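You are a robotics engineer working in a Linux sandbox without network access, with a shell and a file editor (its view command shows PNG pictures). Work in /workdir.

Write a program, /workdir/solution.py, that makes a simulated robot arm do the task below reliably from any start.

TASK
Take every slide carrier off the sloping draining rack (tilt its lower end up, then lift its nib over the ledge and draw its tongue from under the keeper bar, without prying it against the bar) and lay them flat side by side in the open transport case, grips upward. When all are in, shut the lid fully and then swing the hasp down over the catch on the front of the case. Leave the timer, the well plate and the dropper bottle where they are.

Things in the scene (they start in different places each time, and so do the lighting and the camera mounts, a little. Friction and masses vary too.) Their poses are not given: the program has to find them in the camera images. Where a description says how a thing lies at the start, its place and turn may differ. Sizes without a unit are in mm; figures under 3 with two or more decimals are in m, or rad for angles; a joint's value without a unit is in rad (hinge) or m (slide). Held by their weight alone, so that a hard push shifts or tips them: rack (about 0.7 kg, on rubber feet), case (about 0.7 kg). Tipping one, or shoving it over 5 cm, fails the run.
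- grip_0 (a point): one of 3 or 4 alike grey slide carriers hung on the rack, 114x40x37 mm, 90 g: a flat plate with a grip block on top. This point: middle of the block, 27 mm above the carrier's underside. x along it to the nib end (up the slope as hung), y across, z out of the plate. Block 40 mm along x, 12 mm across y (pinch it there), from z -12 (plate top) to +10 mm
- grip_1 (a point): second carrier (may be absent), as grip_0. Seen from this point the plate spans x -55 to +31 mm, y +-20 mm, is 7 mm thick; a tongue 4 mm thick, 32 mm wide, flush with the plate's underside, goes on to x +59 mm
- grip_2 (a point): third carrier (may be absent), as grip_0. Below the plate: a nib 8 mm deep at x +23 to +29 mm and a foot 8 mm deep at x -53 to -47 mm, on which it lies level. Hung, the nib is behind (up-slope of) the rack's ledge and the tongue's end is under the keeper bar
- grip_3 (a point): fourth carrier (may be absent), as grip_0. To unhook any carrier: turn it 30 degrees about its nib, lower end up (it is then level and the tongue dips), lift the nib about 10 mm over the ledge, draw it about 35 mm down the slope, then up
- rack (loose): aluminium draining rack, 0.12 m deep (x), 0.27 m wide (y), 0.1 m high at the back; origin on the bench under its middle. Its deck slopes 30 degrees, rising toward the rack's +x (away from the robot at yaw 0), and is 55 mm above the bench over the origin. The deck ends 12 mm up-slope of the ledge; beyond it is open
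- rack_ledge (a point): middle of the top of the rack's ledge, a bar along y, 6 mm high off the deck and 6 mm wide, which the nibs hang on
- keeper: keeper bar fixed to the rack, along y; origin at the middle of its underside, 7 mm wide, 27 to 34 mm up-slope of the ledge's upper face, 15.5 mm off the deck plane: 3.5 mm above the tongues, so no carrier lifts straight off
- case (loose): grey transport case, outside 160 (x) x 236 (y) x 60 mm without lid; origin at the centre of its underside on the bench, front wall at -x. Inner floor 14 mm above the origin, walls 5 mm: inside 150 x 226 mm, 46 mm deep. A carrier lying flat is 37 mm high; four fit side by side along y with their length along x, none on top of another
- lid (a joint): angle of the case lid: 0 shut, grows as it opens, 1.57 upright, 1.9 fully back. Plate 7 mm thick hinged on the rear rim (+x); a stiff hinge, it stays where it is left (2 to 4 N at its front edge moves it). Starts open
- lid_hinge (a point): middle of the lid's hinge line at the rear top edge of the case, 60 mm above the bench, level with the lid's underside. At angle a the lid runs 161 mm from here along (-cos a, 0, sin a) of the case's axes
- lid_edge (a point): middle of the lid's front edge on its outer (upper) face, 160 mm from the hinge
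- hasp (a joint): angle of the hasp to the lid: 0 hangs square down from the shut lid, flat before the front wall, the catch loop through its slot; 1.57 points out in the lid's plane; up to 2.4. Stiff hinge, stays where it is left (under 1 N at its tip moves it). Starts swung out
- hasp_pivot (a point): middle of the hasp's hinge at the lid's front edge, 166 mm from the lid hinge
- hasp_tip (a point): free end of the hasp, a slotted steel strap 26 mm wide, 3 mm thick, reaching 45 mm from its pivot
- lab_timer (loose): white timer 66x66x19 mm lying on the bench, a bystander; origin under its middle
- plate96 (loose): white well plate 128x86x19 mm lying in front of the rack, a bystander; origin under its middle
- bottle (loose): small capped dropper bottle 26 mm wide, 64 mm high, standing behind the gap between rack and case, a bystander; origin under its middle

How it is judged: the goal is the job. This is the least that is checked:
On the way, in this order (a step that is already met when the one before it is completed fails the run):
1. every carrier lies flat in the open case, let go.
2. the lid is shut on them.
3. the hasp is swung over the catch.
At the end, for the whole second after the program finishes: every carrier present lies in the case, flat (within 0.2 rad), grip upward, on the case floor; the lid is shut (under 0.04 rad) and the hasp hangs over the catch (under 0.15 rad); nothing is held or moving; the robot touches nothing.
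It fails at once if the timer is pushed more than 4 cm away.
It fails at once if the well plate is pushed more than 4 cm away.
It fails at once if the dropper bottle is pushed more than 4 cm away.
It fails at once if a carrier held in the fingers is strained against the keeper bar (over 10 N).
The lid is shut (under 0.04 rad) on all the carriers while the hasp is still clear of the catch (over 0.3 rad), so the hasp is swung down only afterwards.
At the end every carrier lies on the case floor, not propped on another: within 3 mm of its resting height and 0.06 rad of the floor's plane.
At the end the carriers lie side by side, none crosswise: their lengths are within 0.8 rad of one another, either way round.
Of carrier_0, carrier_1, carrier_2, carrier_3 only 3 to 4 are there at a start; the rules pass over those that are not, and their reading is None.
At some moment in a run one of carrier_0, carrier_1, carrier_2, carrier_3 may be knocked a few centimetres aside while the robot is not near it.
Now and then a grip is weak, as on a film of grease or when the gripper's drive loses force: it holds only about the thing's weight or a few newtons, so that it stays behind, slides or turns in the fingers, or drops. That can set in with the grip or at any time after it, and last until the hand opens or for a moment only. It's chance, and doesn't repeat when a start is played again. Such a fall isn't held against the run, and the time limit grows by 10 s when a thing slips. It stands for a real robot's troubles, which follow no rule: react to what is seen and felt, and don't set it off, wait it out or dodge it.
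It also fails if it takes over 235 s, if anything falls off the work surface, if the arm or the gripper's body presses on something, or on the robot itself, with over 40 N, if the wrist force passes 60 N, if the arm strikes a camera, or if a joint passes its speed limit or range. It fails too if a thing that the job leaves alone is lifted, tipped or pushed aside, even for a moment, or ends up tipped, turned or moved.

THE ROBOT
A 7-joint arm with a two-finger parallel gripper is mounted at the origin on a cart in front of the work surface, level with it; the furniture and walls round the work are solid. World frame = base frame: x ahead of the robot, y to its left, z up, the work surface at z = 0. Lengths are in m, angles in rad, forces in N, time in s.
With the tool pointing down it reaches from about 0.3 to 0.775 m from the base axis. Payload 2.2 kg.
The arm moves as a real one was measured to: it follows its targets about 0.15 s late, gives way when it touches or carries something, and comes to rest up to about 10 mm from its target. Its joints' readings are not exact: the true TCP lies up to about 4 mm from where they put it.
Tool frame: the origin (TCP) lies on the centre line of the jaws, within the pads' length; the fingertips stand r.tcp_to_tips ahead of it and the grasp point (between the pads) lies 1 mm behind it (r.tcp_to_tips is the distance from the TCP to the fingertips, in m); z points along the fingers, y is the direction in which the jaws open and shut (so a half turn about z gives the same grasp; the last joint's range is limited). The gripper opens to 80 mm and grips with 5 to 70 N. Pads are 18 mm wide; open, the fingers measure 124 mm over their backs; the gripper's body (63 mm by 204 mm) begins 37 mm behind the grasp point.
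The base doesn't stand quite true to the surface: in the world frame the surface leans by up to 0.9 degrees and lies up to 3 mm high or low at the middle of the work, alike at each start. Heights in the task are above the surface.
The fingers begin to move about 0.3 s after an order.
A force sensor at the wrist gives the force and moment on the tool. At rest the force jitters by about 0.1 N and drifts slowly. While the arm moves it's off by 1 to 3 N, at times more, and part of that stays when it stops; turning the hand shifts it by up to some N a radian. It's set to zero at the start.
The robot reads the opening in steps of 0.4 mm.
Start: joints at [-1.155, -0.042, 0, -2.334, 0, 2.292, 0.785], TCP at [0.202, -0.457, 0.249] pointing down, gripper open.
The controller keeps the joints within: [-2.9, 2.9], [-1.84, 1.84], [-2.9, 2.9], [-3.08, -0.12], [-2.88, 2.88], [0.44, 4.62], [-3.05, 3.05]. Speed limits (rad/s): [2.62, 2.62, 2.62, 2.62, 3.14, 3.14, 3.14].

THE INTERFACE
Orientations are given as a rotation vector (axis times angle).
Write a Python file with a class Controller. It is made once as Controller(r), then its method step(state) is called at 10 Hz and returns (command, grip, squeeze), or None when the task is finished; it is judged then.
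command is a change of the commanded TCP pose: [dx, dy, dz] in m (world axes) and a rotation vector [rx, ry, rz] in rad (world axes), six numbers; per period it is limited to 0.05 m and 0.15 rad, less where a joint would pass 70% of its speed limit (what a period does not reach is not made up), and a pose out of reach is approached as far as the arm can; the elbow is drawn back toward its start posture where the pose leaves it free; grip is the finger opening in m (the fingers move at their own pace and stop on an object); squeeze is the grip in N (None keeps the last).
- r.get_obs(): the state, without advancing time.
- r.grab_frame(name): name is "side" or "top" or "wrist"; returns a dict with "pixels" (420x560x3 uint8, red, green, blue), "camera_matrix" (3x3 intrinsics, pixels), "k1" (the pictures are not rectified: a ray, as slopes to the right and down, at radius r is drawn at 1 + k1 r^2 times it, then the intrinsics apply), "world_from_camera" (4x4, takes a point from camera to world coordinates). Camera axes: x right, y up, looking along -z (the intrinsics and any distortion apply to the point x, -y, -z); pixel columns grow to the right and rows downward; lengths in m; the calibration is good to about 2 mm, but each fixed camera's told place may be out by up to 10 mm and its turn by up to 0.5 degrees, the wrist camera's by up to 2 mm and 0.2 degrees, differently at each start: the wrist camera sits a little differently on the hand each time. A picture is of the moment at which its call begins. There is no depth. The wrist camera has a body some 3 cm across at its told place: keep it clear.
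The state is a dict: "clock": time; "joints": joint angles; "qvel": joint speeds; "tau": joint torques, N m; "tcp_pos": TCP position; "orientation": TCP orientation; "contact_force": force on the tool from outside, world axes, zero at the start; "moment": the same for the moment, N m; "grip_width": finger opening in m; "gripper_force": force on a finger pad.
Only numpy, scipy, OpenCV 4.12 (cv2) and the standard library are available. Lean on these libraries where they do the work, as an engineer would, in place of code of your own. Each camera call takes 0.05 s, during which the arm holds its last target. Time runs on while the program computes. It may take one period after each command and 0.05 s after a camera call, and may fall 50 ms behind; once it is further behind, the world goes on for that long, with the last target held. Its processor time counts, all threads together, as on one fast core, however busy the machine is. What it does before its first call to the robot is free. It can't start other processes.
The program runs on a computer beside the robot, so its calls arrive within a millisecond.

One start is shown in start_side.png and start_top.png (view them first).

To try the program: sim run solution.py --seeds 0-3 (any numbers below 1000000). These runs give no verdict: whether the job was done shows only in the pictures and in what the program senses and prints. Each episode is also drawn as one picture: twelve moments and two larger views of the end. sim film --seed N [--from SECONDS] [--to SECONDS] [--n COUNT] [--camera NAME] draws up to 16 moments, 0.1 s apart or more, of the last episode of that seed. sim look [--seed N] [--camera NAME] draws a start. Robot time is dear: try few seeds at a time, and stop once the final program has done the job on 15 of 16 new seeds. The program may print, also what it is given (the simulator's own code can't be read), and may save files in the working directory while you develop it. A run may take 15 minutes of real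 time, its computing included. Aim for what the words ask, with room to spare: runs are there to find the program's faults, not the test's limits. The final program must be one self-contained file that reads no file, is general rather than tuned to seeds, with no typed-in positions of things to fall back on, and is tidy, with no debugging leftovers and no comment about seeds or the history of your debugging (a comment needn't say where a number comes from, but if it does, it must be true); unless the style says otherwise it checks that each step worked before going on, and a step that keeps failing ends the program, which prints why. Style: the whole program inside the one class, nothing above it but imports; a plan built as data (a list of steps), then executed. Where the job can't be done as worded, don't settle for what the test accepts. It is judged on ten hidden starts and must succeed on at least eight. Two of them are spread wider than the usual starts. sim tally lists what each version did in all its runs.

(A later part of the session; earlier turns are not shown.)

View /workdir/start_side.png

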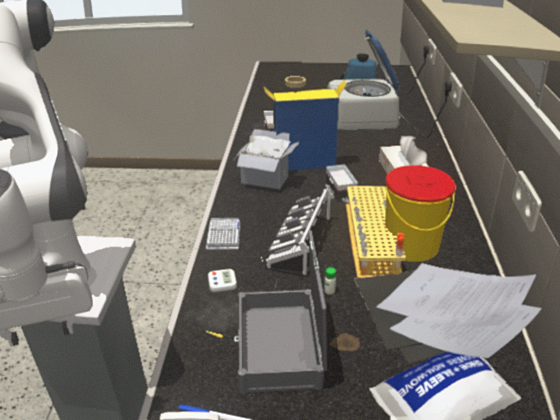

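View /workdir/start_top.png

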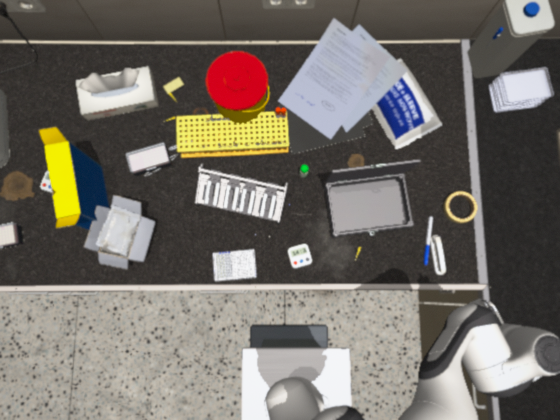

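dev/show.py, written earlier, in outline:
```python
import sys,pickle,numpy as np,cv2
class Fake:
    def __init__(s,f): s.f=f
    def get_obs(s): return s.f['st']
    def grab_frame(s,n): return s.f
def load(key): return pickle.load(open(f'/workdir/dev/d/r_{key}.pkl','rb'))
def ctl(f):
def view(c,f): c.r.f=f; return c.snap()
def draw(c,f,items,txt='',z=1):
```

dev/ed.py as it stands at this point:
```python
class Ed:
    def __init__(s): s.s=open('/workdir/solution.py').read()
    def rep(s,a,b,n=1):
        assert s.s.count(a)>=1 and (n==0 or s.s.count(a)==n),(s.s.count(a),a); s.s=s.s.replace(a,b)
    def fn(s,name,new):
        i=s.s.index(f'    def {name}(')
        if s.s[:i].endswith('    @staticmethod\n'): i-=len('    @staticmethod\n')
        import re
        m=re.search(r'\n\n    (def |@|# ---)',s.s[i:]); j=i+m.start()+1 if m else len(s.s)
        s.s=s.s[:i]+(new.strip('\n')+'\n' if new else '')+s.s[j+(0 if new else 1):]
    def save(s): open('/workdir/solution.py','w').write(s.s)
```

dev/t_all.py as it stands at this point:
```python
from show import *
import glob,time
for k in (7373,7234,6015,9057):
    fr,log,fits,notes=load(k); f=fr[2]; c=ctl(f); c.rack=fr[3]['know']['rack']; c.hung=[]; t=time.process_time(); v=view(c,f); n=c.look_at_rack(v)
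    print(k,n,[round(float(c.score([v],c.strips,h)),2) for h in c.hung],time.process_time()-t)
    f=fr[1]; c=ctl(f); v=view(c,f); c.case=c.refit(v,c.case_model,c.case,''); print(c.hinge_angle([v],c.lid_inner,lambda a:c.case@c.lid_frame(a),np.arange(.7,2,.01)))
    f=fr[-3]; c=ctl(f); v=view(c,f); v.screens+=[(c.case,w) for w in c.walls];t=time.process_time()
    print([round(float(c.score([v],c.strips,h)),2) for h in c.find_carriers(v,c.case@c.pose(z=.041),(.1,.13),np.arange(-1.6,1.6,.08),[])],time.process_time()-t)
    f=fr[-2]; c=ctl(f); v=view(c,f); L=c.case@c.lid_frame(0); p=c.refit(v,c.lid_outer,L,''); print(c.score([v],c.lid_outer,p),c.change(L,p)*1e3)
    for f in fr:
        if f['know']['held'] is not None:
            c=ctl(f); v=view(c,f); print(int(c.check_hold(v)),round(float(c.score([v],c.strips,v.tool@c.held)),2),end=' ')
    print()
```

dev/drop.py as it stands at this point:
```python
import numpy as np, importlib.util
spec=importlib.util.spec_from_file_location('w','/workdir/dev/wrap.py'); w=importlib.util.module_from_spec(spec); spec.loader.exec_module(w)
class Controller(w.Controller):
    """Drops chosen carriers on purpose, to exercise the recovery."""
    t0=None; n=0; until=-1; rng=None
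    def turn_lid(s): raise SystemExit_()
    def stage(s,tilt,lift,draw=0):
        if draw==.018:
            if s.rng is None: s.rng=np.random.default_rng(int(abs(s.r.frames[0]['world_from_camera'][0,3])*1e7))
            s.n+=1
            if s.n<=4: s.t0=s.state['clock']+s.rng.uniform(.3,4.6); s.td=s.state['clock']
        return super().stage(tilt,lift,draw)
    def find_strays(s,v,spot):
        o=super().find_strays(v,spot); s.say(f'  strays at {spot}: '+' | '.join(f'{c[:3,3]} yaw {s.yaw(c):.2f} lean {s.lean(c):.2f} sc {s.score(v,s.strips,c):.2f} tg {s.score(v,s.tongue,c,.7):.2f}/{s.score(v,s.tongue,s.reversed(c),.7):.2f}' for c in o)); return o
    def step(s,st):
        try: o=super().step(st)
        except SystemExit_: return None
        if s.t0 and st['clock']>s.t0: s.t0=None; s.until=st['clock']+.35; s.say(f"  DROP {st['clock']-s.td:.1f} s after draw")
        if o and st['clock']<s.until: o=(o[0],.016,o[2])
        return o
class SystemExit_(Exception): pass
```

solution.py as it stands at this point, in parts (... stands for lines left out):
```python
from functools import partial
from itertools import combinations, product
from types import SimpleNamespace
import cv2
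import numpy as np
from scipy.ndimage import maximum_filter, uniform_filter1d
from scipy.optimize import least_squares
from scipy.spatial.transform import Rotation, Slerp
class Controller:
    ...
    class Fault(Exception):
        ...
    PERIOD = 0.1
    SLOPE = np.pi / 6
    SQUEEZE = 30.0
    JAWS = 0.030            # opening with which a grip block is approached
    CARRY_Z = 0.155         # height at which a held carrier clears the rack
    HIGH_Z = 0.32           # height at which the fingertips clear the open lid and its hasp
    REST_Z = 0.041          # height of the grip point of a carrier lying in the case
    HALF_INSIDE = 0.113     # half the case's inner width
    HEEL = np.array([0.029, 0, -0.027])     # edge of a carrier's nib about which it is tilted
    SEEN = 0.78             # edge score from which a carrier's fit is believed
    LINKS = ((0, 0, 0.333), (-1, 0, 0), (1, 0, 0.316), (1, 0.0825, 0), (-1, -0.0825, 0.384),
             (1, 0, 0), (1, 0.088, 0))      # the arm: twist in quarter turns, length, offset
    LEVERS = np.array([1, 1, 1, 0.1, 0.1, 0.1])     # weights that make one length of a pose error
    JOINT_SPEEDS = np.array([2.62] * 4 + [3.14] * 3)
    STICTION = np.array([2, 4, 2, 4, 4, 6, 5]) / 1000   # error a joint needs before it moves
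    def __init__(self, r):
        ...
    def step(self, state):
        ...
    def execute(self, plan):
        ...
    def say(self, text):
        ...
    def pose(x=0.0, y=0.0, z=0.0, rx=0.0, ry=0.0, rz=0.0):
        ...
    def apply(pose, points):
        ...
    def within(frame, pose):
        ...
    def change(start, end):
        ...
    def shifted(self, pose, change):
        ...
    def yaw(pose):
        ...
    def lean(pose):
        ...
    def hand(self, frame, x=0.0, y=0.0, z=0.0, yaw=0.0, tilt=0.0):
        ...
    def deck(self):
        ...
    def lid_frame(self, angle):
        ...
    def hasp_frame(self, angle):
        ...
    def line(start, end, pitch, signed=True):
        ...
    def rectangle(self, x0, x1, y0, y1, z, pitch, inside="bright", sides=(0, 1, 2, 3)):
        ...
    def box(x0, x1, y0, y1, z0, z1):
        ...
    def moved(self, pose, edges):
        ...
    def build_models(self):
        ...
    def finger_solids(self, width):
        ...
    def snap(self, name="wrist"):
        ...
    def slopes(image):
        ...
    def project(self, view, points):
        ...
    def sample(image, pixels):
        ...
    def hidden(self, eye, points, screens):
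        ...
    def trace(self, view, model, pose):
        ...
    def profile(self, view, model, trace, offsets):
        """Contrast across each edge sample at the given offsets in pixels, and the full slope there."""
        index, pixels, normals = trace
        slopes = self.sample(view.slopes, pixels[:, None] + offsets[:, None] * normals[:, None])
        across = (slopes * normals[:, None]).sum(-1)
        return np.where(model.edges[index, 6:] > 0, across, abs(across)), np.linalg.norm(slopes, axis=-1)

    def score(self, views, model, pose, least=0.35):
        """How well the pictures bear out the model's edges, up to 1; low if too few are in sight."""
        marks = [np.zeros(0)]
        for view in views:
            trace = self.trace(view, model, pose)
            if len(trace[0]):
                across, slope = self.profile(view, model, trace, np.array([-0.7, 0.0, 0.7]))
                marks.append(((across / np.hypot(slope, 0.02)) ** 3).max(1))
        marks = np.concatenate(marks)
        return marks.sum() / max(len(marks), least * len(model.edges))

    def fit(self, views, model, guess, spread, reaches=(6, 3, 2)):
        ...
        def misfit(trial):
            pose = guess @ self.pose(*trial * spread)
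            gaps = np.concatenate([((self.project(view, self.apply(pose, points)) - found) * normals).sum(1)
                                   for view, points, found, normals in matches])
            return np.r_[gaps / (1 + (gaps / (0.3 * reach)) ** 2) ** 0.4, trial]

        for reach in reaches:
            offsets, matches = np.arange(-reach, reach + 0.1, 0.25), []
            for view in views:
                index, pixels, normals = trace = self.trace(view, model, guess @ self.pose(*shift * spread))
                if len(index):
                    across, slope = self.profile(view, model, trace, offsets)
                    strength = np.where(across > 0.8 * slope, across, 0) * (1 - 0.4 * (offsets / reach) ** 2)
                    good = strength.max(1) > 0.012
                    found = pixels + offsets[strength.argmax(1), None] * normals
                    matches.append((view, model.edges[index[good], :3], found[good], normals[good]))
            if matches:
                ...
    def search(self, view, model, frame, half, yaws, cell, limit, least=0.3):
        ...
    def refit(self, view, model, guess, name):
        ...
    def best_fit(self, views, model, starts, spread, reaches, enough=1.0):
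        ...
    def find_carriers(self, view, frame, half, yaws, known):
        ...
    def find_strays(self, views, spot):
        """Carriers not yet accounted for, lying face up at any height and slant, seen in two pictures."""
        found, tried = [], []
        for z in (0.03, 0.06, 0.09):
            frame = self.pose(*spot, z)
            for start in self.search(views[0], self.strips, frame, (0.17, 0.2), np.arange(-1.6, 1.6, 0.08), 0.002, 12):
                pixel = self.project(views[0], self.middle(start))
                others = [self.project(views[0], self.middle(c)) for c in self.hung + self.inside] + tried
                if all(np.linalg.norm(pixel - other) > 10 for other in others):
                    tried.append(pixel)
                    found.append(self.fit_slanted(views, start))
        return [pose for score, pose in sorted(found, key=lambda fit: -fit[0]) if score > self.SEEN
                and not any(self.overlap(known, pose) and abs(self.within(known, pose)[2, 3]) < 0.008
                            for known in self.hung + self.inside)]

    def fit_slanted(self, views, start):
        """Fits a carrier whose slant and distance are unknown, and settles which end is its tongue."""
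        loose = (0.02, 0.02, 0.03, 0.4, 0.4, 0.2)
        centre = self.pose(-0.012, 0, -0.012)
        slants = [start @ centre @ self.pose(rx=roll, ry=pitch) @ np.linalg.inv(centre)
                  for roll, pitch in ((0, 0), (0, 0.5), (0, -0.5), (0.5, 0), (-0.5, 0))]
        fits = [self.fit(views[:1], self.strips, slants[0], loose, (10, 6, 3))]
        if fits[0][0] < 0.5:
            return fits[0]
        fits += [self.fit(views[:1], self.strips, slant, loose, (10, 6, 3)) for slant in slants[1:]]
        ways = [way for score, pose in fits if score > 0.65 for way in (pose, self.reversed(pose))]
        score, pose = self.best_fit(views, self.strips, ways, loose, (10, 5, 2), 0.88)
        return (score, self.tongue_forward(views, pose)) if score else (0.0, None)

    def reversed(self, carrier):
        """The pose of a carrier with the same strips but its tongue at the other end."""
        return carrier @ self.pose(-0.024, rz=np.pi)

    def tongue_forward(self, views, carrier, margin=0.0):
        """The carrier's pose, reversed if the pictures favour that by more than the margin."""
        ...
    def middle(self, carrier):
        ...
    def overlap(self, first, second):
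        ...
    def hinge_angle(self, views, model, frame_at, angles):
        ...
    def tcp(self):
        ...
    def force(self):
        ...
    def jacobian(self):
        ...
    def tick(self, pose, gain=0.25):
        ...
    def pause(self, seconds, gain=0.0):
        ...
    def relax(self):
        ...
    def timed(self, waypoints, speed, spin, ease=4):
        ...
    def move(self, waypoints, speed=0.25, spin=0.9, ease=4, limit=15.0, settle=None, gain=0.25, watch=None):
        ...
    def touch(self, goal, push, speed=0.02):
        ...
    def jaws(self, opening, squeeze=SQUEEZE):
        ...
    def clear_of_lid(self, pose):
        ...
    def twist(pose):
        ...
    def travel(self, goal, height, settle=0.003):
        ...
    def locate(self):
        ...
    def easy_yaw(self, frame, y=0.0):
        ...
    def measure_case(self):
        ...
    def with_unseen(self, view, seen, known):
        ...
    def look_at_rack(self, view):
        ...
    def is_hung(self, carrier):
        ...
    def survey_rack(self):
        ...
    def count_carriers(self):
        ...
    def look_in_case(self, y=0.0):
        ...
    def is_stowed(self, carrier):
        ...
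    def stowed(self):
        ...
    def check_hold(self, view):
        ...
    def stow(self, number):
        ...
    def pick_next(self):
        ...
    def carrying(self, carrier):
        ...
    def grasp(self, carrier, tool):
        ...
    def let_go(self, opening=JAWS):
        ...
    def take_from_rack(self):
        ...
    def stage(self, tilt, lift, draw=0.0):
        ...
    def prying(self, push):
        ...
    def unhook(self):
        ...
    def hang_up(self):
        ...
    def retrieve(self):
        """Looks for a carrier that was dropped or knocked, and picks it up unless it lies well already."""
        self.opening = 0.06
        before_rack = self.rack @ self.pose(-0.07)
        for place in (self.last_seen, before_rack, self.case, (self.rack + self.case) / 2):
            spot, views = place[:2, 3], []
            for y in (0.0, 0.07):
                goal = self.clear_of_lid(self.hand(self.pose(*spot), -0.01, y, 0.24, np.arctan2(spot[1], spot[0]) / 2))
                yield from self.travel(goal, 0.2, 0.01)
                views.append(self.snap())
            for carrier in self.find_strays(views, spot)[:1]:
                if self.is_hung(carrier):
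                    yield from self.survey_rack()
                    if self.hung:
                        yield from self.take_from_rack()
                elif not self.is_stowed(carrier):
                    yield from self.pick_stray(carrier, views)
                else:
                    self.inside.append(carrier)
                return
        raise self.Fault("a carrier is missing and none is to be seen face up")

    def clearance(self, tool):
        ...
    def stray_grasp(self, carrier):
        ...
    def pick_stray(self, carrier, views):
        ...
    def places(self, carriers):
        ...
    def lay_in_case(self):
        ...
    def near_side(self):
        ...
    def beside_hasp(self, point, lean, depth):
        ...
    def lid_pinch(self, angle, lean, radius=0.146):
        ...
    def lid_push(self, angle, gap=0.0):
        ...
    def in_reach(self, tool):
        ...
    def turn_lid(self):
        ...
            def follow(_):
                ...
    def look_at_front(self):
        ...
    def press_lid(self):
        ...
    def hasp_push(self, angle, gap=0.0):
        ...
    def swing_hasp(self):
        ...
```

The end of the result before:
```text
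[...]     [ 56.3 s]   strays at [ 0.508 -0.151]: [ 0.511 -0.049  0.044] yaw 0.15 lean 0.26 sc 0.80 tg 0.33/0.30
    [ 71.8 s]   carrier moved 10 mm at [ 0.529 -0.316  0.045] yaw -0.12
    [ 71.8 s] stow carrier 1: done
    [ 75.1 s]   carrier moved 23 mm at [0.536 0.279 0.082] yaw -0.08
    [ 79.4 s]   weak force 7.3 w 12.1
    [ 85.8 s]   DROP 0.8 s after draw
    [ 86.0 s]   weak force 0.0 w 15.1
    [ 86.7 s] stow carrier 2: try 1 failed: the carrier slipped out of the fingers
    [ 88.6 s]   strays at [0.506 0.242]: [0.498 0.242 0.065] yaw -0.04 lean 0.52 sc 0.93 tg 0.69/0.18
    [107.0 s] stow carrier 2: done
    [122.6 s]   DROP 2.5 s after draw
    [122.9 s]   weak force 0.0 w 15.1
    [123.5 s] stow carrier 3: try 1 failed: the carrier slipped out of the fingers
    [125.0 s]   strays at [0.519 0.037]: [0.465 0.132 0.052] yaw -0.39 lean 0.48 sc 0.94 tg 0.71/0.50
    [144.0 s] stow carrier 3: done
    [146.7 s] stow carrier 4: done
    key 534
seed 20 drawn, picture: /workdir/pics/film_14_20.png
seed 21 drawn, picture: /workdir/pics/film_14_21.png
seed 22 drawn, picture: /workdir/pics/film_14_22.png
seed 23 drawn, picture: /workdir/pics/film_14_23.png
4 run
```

```bash
cd /workdir/dev; python3 - <<'E'
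from show import *
ims=[]
for k,ts in ((783,(26.1,45.3,42,85,88)),(534,(41,44.3,56.3,60))):
    fr,log,fits,notes=load(k); c=ctl(fr[0]); T=np.array([f['st']['clock'] for f in fr]); print(T.round(1))
    for t in ts:
        i=int(np.argmin(abs(T-t))); ims.append(draw(c,fr[i],[x[1:] for x in fits if i in x[0] and x[2]>.78],f'{k} {i} {T[i]:.1f}'))
sheet(ims)
for k,a,b in ((534,14.5,25),(534,78,87),(8703,64,67)):
    print([(round(l[0]['clock'],1),round(l[0]['gripper_force'],1)) for l in load(k)[1] if a<l[0]['clock']<b][::2])
E
```

View /workdir/m.png

```text
[ 0.1  6.   8.2 10.3 14.4 17.7 19.  23.2 25.4 26.1 30.1 30.9 35.3 36.1 39.  44.6 45.3 48.2 54.9 55.6 59.1 59.8 65.3 66.1 69.5 75.  75.8 79.  82.6 84.9]
[  0.1   6.1   8.6  10.5  14.7  19.2  19.3  26.2  30.4  34.6  35.7  40.3  41.   43.6  44.3  48.8  49.7  52.   52.8  55.6  56.3  59.4  61.8  65.   71.8  75.1  79.4  83.8  84.9  87.8  88.6  91.8  95.7
  99.7 107.  110.6 114.5 119.1 120.1 124.3 125.  128.2 133.2 136.8 144.  146.7]
[(14.6, 30.0), (14.8, 30.0), (15.0, 30.0), (15.2, 30.0), (15.4, 30.0), (15.6, 30.0), (15.8, 30.0), (16.0, 9.5), (16.2, 30.0), (16.4, 30.0), (16.6, 30.0), (16.8, 30.0), (17.0, 30.0), (17.2, 30.0), (17.4, 30.0), (17.6, 30.0), (17.8, 30.0), (18.0, 30.0), (18.2, 30.0), (18.4, 30.0), (18.6, 30.0), (18.8, 30.0), (19.0, 30.0), (19.2, 30.0), (19.5, 30.0), (19.7, 30.0), (19.9, 30.0), (20.1, 30.0), (20.3, 30.0), (20.5, 30.0), (20.7, 30.0), (20.9, 30.0), (21.1, 30.0), (21.3, 30.0), (21.5, 30.0), (21.7, 30.0), (21.9, 30.0), (22.1, 30.0), (22.3, 30.0), (22.5, 30.0), (22.7, 30.0), (22.9, 30.0), (23.1, 30.0), (23.3, 30.0), (23.5, 0.0), (23.7, 0.0), (23.9, 0.0), (24.1, 0.0), (24.3, 0.0), (24.5, 0.0), (24.7, 0.0), (24.9, 0.0)]
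[(78.1, 0.0), (78.3, 0.0), (78.5, 0.0), (78.7, 0.0), (78.9, 0.0), (79.1, 0.0), (79.3, 30.0), (79.5, 7.3), (79.8, 7.3), (80.0, 7.3), (80.2, 30.0), (80.3, 30.0), (80.5, 30.0), (80.8, 30.0), (81.0, 30.0), (81.2, 30.0), (81.3, 30.0), (81.5, 30.0), (81.8, 30.0), (82.0, 30.0), (82.2, 30.0), (82.3, 30.0), (82.5, 30.0), (82.8, 30.0), (83.0, 30.0), (83.2, 30.0), (83.3, 30.0), (83.5, 30.0), (83.8, 30.0), (84.0, 30.0), (84.2, 30.0), (84.4, 30.0), (84.6, 30.0), (84.8, 30.0), (85.0, 30.0), (85.2, 30.0), (85.5, 30.0), (85.7, 30.0), (85.8, 30.0), (86.0, 30.0), (86.2, 0.0), (86.5, 0.0), (86.7, 0.0), (86.8, 0.0)]
[(64.0, 0.0), (64.2, 0.0), (64.4, 0.0), (64.6, 0.0), (64.8, 0.0), (65.0, 0.0), (65.2, 0.0), (65.4, 29.7), (65.7, 7.0), (65.9, 6.9), (66.1, 6.9), (66.3, 6.8), (66.5, 0.0), (66.7, 0.0), (66.9, 0.0)]
```

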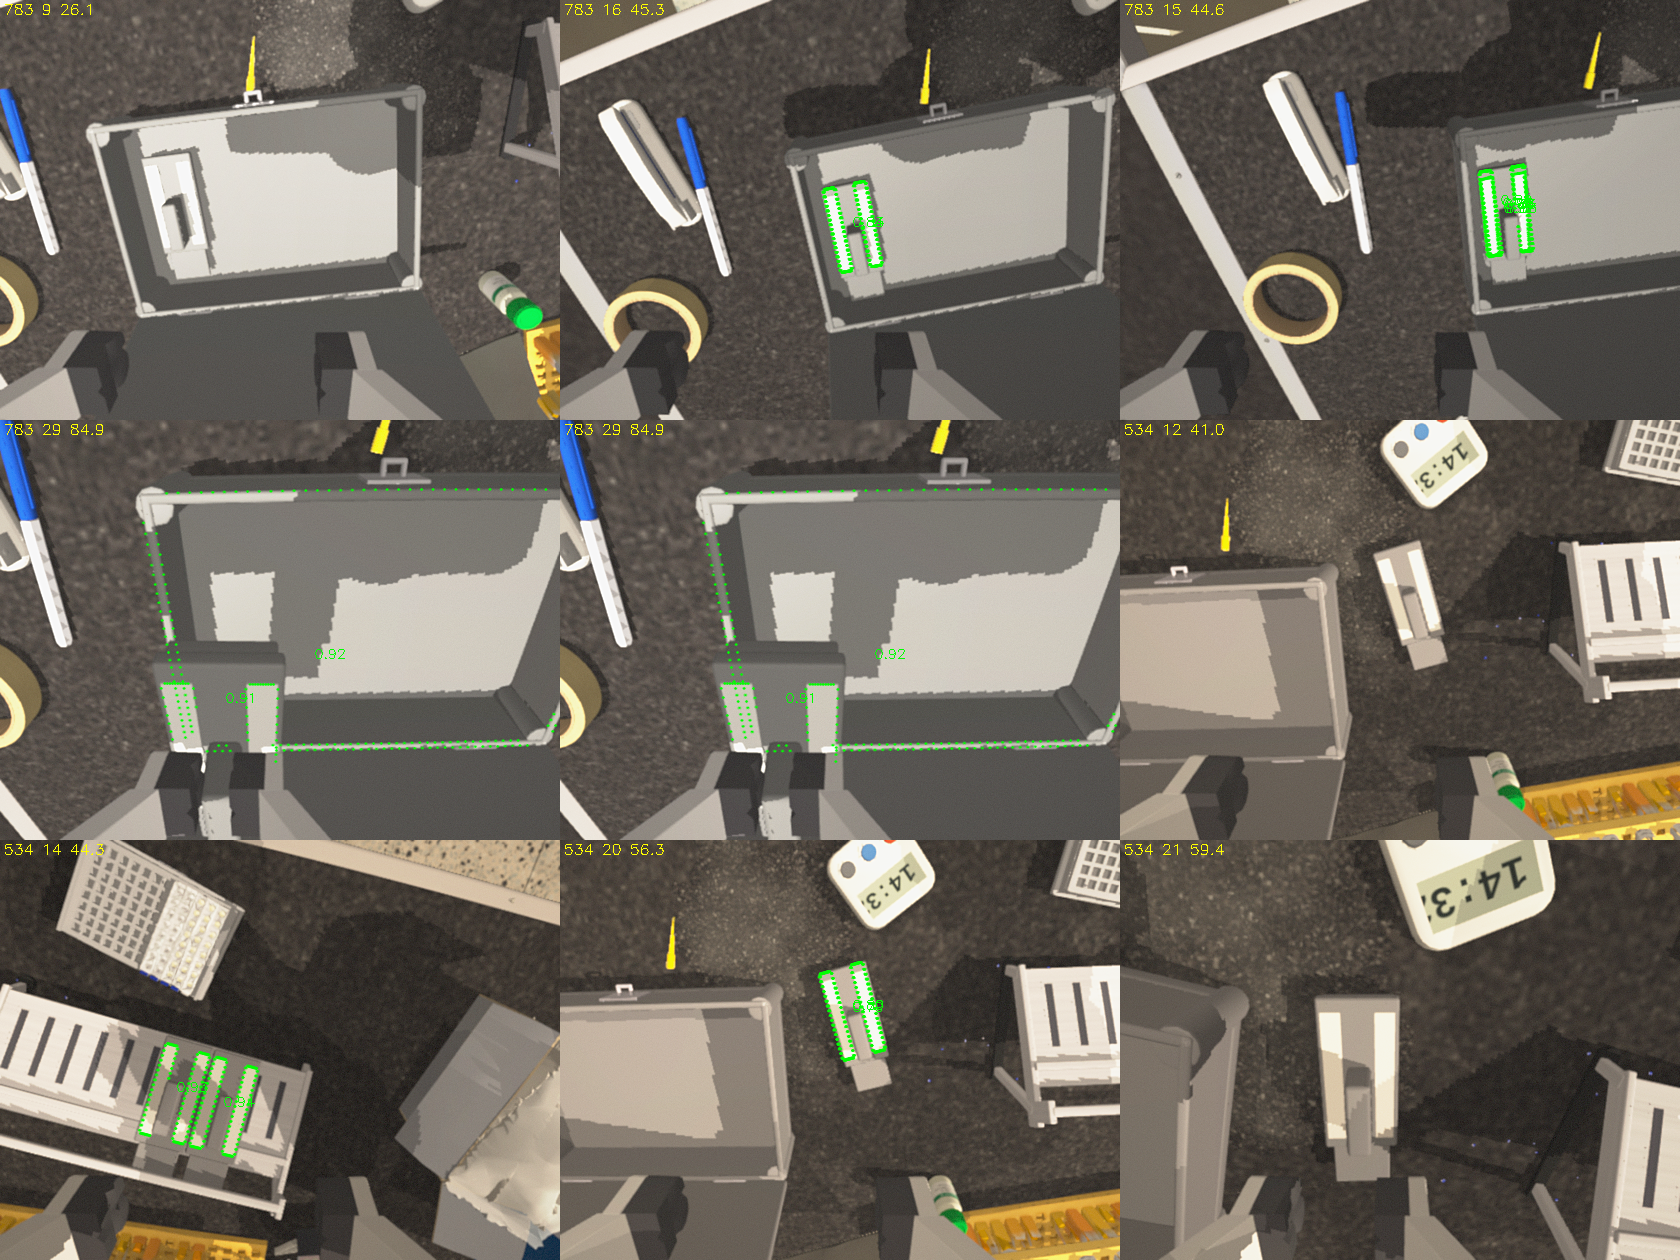

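```bash
cd /workdir/dev; python3 - <<'E'
from ed import Ed
e=Ed()
e.rep('''                    strength = np.where(across > 0.8 * slope, across, 0) * (1 - 0.4 * (offsets / reach) ** 2)
                    good = strength.max(1) > 0.012
''','''                    strength = np.where(across > 0.8 * slope, across, 0) * (1 - 0.4 * (offsets / reach) ** 2)
                    good = strength.max(1) > 0.012
                    if model is self.strips:
                        strength *= self.paleness(view, trace, offsets)
''')
e.rep('''    def score(self''','''    def paleness(self, view, trace, offsets):
        """Weights near 1 where an edge leads onto the palest surface, lower where a paler one follows."""
        _, pixels, normals = trace
        beyond = np.r_[offsets + 1.5, offsets[-1] + np.arange(2, 6)]
        levels = self.sample(view.image, pixels[:, None] + beyond[:, None] * normals[:, None])
        palest = np.maximum.accumulate(levels[:, ::-1], axis=1)[:, ::-1]
        return np.exp(-8 * np.maximum(0, palest - levels - 0.08))[:, :len(offsets)]

    def score(self''')
e.fn('find_strays','''
    def find_stray(self, views, spot):
        """A carrier not yet accounted for that lies face up near the spot, at any height and slant."""
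        known, tried, best = self.hung + self.inside, [], (self.SEEN + 0.06, None)
        for z in (0.035, 0.07):
            frame = self.pose(*spot, z)
            for start in self.search(views[0], self.strips, frame, (0.17, 0.2), np.arange(-1.6, 1.6, 0.08), 0.002, 12):
                pixel = self.project(views[0], self.middle(start))
                if all(np.linalg.norm(pixel - other) > 8
                       for other in tried + [self.project(views[0], self.middle(c)) for c in known]):
                    tried.append(pixel)
                    score, pose = self.fit_slanted(views, start)
                    if score > best[0] and not any(
                            self.overlap(c, pose) and abs(self.within(c, pose)[2, 3]) < 0.008 for c in known):
                        best = score, pose
                if best[0] > 0.91:
                    return best[1]
        return best[1]
''')
e.fn('fit_slanted','''
    def fit_slanted(self, views, start):
        """Fits a carrier whose slant and distance are unknown, and settles which end is its tongue."""
        loose, centre = (0.02, 0.02, 0.03, 0.4, 0.4, 0.2), self.pose(-0.012, 0, -0.012)
        fits = []
        for x, roll, pitch in ((0, 0, 0), (0.007, 0, 0), (-0.007, 0, 0), (0, 0, 0.5), (0, 0, -0.5), (0, 0.5, 0), (0, -0.5, 0)):
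            slanted = start @ centre @ self.pose(x, rx=roll, ry=pitch) @ np.linalg.inv(centre)
            fits.append(self.fit(views[:1], self.strips, slanted, loose, (9, 5, 2)))
            if fits[0][0] < 0.4:
                break
        ways = [way for score, pose in sorted(fits, key=lambda fit: -fit[0])[:3] if score > 0.7
                for way in (pose, self.reversed(pose))]
        score, pose = self.best_fit(views, self.strips, ways, loose, (10, 5, 2), 0.91)
        return score, self.tongue_forward(views, pose) if ways else None
''')
e.rep("            for carrier in self.find_strays(views, spot)[:1]:\n","            carrier = self.find_stray(views, spot)\n            if carrier is not None:\n")
e.save()
s=open('drop.py').read()
s=s.replace("def find_strays","def find_stray").replace("o=super().find_strays(v,spot);","r=super().find_stray(v,spot); o=[r]*(r is not None);").replace("for c in o)); return o","for c in o)); return r")
open('drop.py','w').write(s)
E
cat > t_stray.py <<'E'
from show import *
import time
ims=[]
for k in sys.argv[1:]:
    fr,log,fits,notes=load(k)
    for i in sorted({tuple(x[0]) for x in fits if len(x[0])==2}|{(i-1,i) for i in range(2,len(fr)) if fr[i]['st']['grip_width']>.055 and fr[i-1]['st']['grip_width']>.055 and fr[i]['st']['clock']-fr[i-1]['st']['clock']<1.2}):
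        c=ctl(fr[i[0]]); V=[view(c,fr[j]) for j in i]; t=time.process_time()
        p=c.find_stray(V,V[0].tool[:2,3]+(.01,0)); t=time.process_time()-t
        print(k,i,f'{t:.1f}s',None if p is None else f'{p[:3,3]} yaw {c.yaw(p):.2f} lean {c.lean(p):.2f} sc {c.score(V,c.strips,p):.2f} tg {c.score(V,c.tongue,p,.7):.2f}/{c.score(V,c.tongue,c.reversed(p),.7):.2f}')
        ims.append(cv2.resize(draw(c,fr[i[0]],[] if p is None else [('strips',.9,p),('tongue',.4,p)],f'{k} {i}'),None,fx=.6,fy=.6,interpolation=cv2.INTER_AREA))
sheet(ims,5)
E
python3 t_stray.py 783 534 8703 9421; python3 t_all.py
```

View /workdir/m.png

```text
783 (8, 9) 2.3s None
783 (10, 11) 2.5s None
783 (12, 13) 1.7s [ 0.475 -0.383  0.073] yaw 3.03 lean 0.14 sc 0.73 tg 0.33/0.21
783 (15, 16) 0.2s [ 0.542 -0.29   0.043] yaw -0.11 lean 0.03 sc 0.91 tg 0.73/0.34
783 (18, 19) 2.5s None
783 (20, 21) 2.7s None
783 (22, 23) 2.0s [ 0.475 -0.382  0.073] yaw 3.02 lean 0.12 sc 0.73 tg 0.33/0.23
783 (25, 26) 0.3s [ 0.542 -0.29   0.043] yaw -0.11 lean 0.03 sc 0.91 tg 0.73/0.34
534 (11, 12) 1.5s None
534 (13, 14) 2.2s None
534 (15, 16) 1.5s [ 0.521 -0.047  0.032] yaw 0.16 lean 0.06 sc 0.87 tg 0.86/0.20
534 (17, 18) 0.3s [ 0.521 -0.046  0.03 ] yaw 0.15 lean 0.06 sc 0.91 tg 0.84/0.23
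534 (19, 20) 1.3s None
534 (29, 30) 0.3s [0.498 0.242 0.065] yaw -0.04 lean 0.52 sc 0.93 tg 0.69/0.17
534 (39, 40) 0.3s [0.465 0.132 0.052] yaw -0.39 lean 0.48 sc 0.94 tg 0.72/0.50
8703 (7, 8) 0.2s [0.466 0.127 0.05 ] yaw -0.30 lean 0.44 sc 0.95 tg 0.67/0.42
8703 (17, 18) 0.2s [0.467 0.169 0.05 ] yaw -0.08 lean 0.45 sc 0.94 tg 0.78/0.36
8703 (21, 22) 0.2s [0.466 0.17  0.05 ] yaw -0.06 lean 0.46 sc 0.94 tg 0.73/0.30
8703 (31, 32) 0.2s [0.468 0.246 0.051] yaw -0.14 lean 0.45 sc 0.94 tg 0.66/0.23
8703 (41, 42) 0.2s [0.466 0.235 0.053] yaw -0.09 lean 0.27 sc 0.95 tg 0.70/0.29
9421 (7, 8) 0.2s [0.44  0.009 0.05 ] yaw 0.21 lean 0.54 sc 0.96 tg 0.74/0.48
9421 (17, 18) 0.2s [0.438 0.135 0.052] yaw -0.10 lean 0.23 sc 0.96 tg 0.79/0.22
9421 (27, 28) 0.2s [0.471 0.214 0.056] yaw 0.34 lean 0.65 sc 0.96 tg 0.74/0.49
7373 3 [0.96, 0.95, 0.95] 0.31982975700000005
(np.float64(1.4700000000000006), np.float64(0.6199691933767546))
[0.94, 0.94, 0.95] 0.29405377099999996
0.8112576710360457 [ 0.089  4.12  -1.147 -0.333  0.663 36.502]
1 0.93 1 0.94 1 0.94 1 0.94 1 0.93 1 0.93 1 0.93 1 0.93 1 0.94 1 0.94 1 0.94 1 0.94 
7234 3 [0.96, 0.96, 0.97] 0.3013352920000001
(np.float64(1.5800000000000007), np.float64(0.48252829247179535))
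[0.96, 0.92, 0.94] 0.3408861619999999
0.7916422322986133 [-1.167  4.143 -1.307 -2.632  0.37  43.732]
1 0.93 1 0.94 1 0.94 1 0.94 1 0.95 1 0.95 1 0.95 1 0.94 1 0.95 1 0.95 1 0.95 1 0.94 
6015 3 [0.94, 0.9, 0.92] 0.289705042
(np.float64(1.5600000000000007), np.float64(0.7767421769987121))
[0.94, 0.94, 0.92] 0.34282161099999975
0.8044898735367239 [-0.384  4.272 -0.881 -1.946  0.062 31.396]
1 0.92 1 0.91 1 0.92 1 0.92 1 0.93 1 0.93 1 0.93 1 0.93 1 0.91 1 0.88 1 0.88 1 0.92 
9057 4 [0.93, 0.92, 0.92] 0.3036396459999997
(np.float64(1.6100000000000008), np.float64(0.6816809525605168))
[0.91, 0.92, 0.91, 0.94] 0.3438688680000004
0.8291282860209261 [ 3.531  3.985 -0.837  2.181 -1.561 56.059]
1 0.9 1 0.91 1 0.91 1 0.91 1 0.91 1 0.92 1 0.92 1 0.92 1 0.91 1 0.91 1 0.92 1 0.91 1 0.89 1 0.92 1 0.92 1 0.92
```

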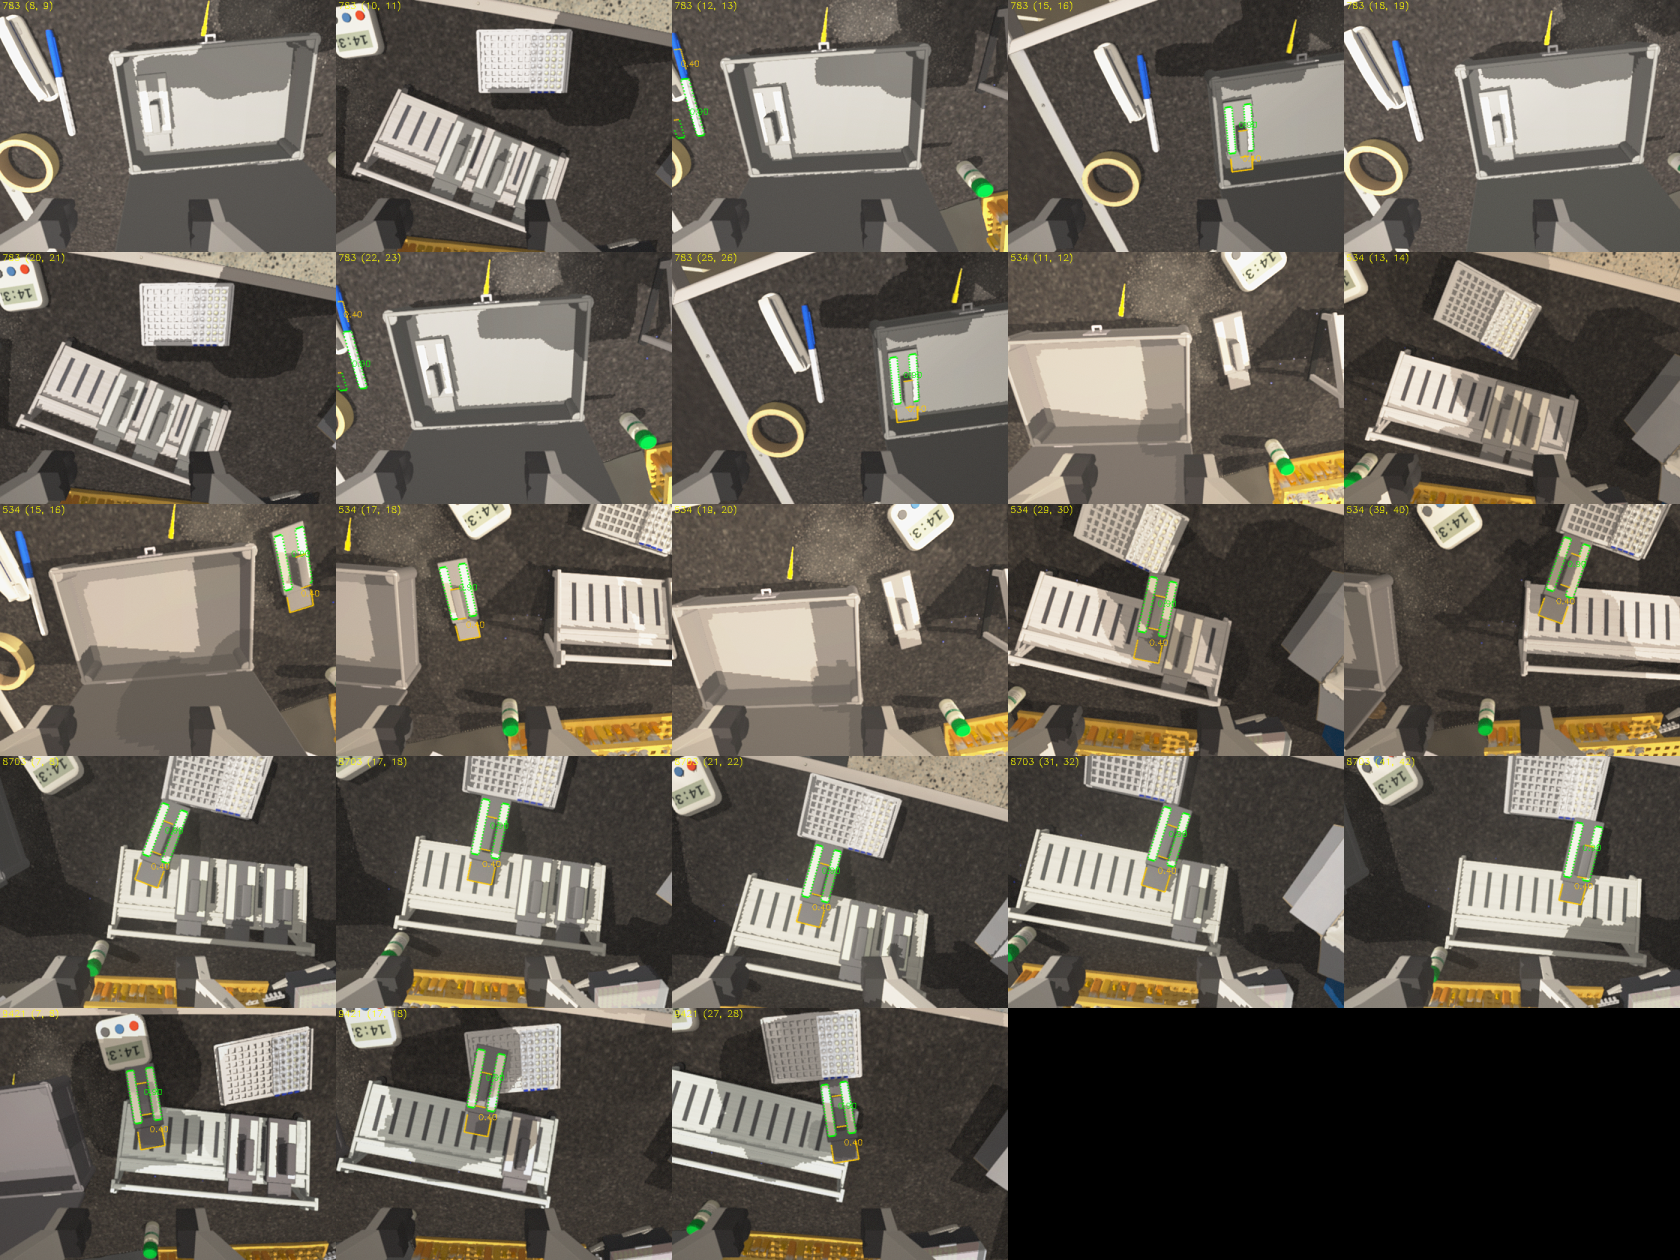

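```bash
cd /workdir/dev; python3 - <<'E'
from show import *
ims=[]
def crop(im,px): x,y=(px*5).astype(int); x=max(x,280); y=max(y,280); return im[y-280:y+280,x-280:x+280]
for k,i,p in ((783,8,(.542,-.29,.043,0,0,-.11)),(783,9,(.542,-.29,.043,0,0,-.11)),(783,12,(.542,-.29,.043,0,0,-.11)),(534,11,(.521,-.046,.029,0,0,.15)),(534,12,(.521,-.046,.029,0,0,.15))):
    fr=load(k)[0]; c=ctl(fr[i]); v=view(c,fr[i]); P=c.pose(*p); sc,P=c.fit([v],c.strips,P,(.003,.003,.002,.01,.01,.02),(4,2,2)); print(k,i,sc,P[:3,3])
    for z in (.035,.07): print([ (s[:2,3]-P[:2,3]).round(3).tolist() for s in c.search(v,c.strips,c.pose(*(v.tool[:2,3]+(.01,0)),z),(.17,.2),np.arange(-1.6,1.6,.08),.002,12)])
    px=c.project(v,c.middle(P)); ims.append(crop(draw(c,fr[i],[('strips',sc,P)],z=5),px)); print(fr[i]['pixels'][int(px[1])-25,int(px[0])-30:int(px[0])+30,1])
fr=load(9057)[0]; f=fr[2]; c=ctl(f); c.rack=fr[3]['know']['rack']; v=view(c,f)
for h in c.find_carriers(v,c.deck()@c.pose(z=.027),(.11,.16),np.arange(-.48,.49,.08),[]):
    print(c.change(np.eye(4),c.within(c.deck(),h))*1e3,c.score([v],c.strips,h))
    if not c.is_hung(h): ims.append(crop(draw(c,f,[('strips',.9,h)],z=5),c.project(v,c.middle(h))))
sheet(ims)
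E
```

View /workdir/m.png

```text
783 8 0.4250373173192903 [ 0.546 -0.288  0.044]
[[-0.012, 0.003], [-0.112, -0.141], [-0.126, -0.141], [-0.092, -0.139], [-0.126, -0.119], [0.024, -0.003], [-0.054, -0.025], [-0.032, -0.133], [-0.048, 0.005], [0.054, -0.041], [0.042, 0.165], [0.052, -0.063]]
[[-0.02, 0.005], [-0.056, -0.017], [-0.116, -0.121], [-0.008, -0.025], [-0.024, -0.023], [-0.04, -0.091], [-0.002, 0.001], [-0.096, -0.117], [-0.05, 0.009], [-0.046, -0.119], [0.006, -0.027], [0.034, -0.029]]
[129 130 134 154 172 196 229 249 248 247 247 247 247 247 247 247 247 247 248 249 244 230 229 220 191 154 142 120  93  89  89  89  87  90  85  92  98 122 138 156 198 221 223 218 236 249 248 247 247
 247 248 249 252 211 155 130 128 128 129 150]
783 9 0.49285563415823885 [ 0.543 -0.285  0.044]
[[-0.012, 0.0], [0.046, 0.19], [0.03, -0.008], [-0.02, 0.198], [-0.044, 0.002], [0.06, 0.186], [-0.068, 0.036], [0.092, 0.18], [-0.05, -0.04], [0.014, -0.006], [-0.094, 0.038], [0.058, -0.052]]
[[-0.018, 0.008], [-0.036, -0.082], [-0.044, 0.012], [0.03, 0.178], [0.012, 0.004], [-0.042, -0.11], [-0.076, 0.012], [0.068, 0.17], [-0.022, 0.186], [0.03, 0.202], [0.028, 0.154], [-0.03, -0.052]]
[129 192 251 250 248 247 247 247 247 247 247 247 247 248 251 215 212 227 228 228 228 228 226 228 228 228 228 227 227 227 230 227 231 240 251 249 248 248 248 248 247 247 247 247 248 250 252 220 168
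 114 102 126 129 131 129 127 136 180 224 227]
783 12 0.7772576495254627 [ 0.542 -0.289  0.046]
[[-0.002, -0.003], [0.048, 0.193], [0.04, -0.009], [-0.018, 0.201], [-0.046, 0.003], [0.072, -0.021], [0.094, 0.183], [-0.028, -0.067], [0.038, 0.017], [0.006, 0.021], [-0.05, -0.035], [-0.086, 0.135]]
[[-0.01, 0.007], [-0.036, -0.075], [0.01, 0.003], [0.04, 0.179], [-0.01, -0.021], [-0.04, -0.101], [0.068, 0.175], [-0.044, 0.015], [-0.048, -0.017], [0.052, 0.001], [-0.022, 0.189], [0.03, 0.207]]
[123 139 219 254 249 248 247 247 247 247 247 247 247 248 249 241 216 223 224 223 224 223 224 224 227 226 226 226 223 225 226 224 227 225 241 249 248 247 247 247 247 247 247 247 247 248 251 241 207
 160  99  93 122 129 128 128 123 126 121 137]
534 11 0.7783827721247457 [ 0.521 -0.046  0.033]
[[-0.002, -0.002], [0.032, 0.004], [0.01, -0.054], [0.128, -0.068], [-0.106, 0.026], [0.0, -0.028], [0.13, -0.102], [-0.09, -0.128], [0.028, 0.026], [-0.022, -0.088], [-0.048, -0.068], [0.032, -0.02]]
[[-0.014, -0.01], [0.014, -0.006], [-0.008, -0.036], [-0.054, -0.08], [0.016, 0.026], [-0.04, -0.014], [-0.058, -0.102], [0.02, 0.042], [-0.07, -0.21], [-0.03, -0.088], [0.022, -0.026], [-0.072, -0.232]]
[161 230 252 249 247 247 247 247 247 247 247 247 247 248 249 239 219 219 221 221 221 222 220 222 221 222 220 223 221 223 221 218 220 218 239 250 248 247 247 247 247 247 247 247 247 248 249 252 228
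 154  84  76  81  87  90  85  89  90  87  89]
534 12 0.9199514978033491 [ 0.522 -0.046  0.03 ]
[[-0.001, 0.001], [0.031, 0.005], [-0.107, 0.031], [-0.105, 0.019], [0.001, -0.025], [-0.039, -0.005], [0.035, -0.019], [0.039, 0.085], [-0.007, 0.025], [-0.101, -0.149], [0.007, -0.061], [0.129, -0.111]]
[[-0.013, -0.001], [0.005, 0.143], [-0.009, -0.027], [0.015, 0.005], [-0.109, 0.027], [-0.057, -0.087], [-0.007, -0.055], [-0.099, 0.013], [0.025, 0.147], [0.027, -0.027], [0.057, 0.147], [0.009, 0.027]]
[194 246 250 247 247 247 247 247 247 247 247 247 249 243 203 182 182 182 185 185 185 180 183 185 186 185 185 184 183 184 184 184 189 222 248 248 247 247 247 247 247 247 247 247 248 248 232 201 164
 117  93  81  68  63  64  65  72  70  70  68]
[ -1.447  85.259  32.122 -19.009 -59.562 -10.142] 0.9261412330238086
[  -2.68    32.345   30.225   37.179 -221.83     4.522] 0.875719456079049
[ -0.989 -35.264  29.673   7.75   -1.8    -3.577] 0.9167920631514844
[ -1.154 -89.443  28.094   5.352  11.388 -11.281] 0.9225692380731146
```

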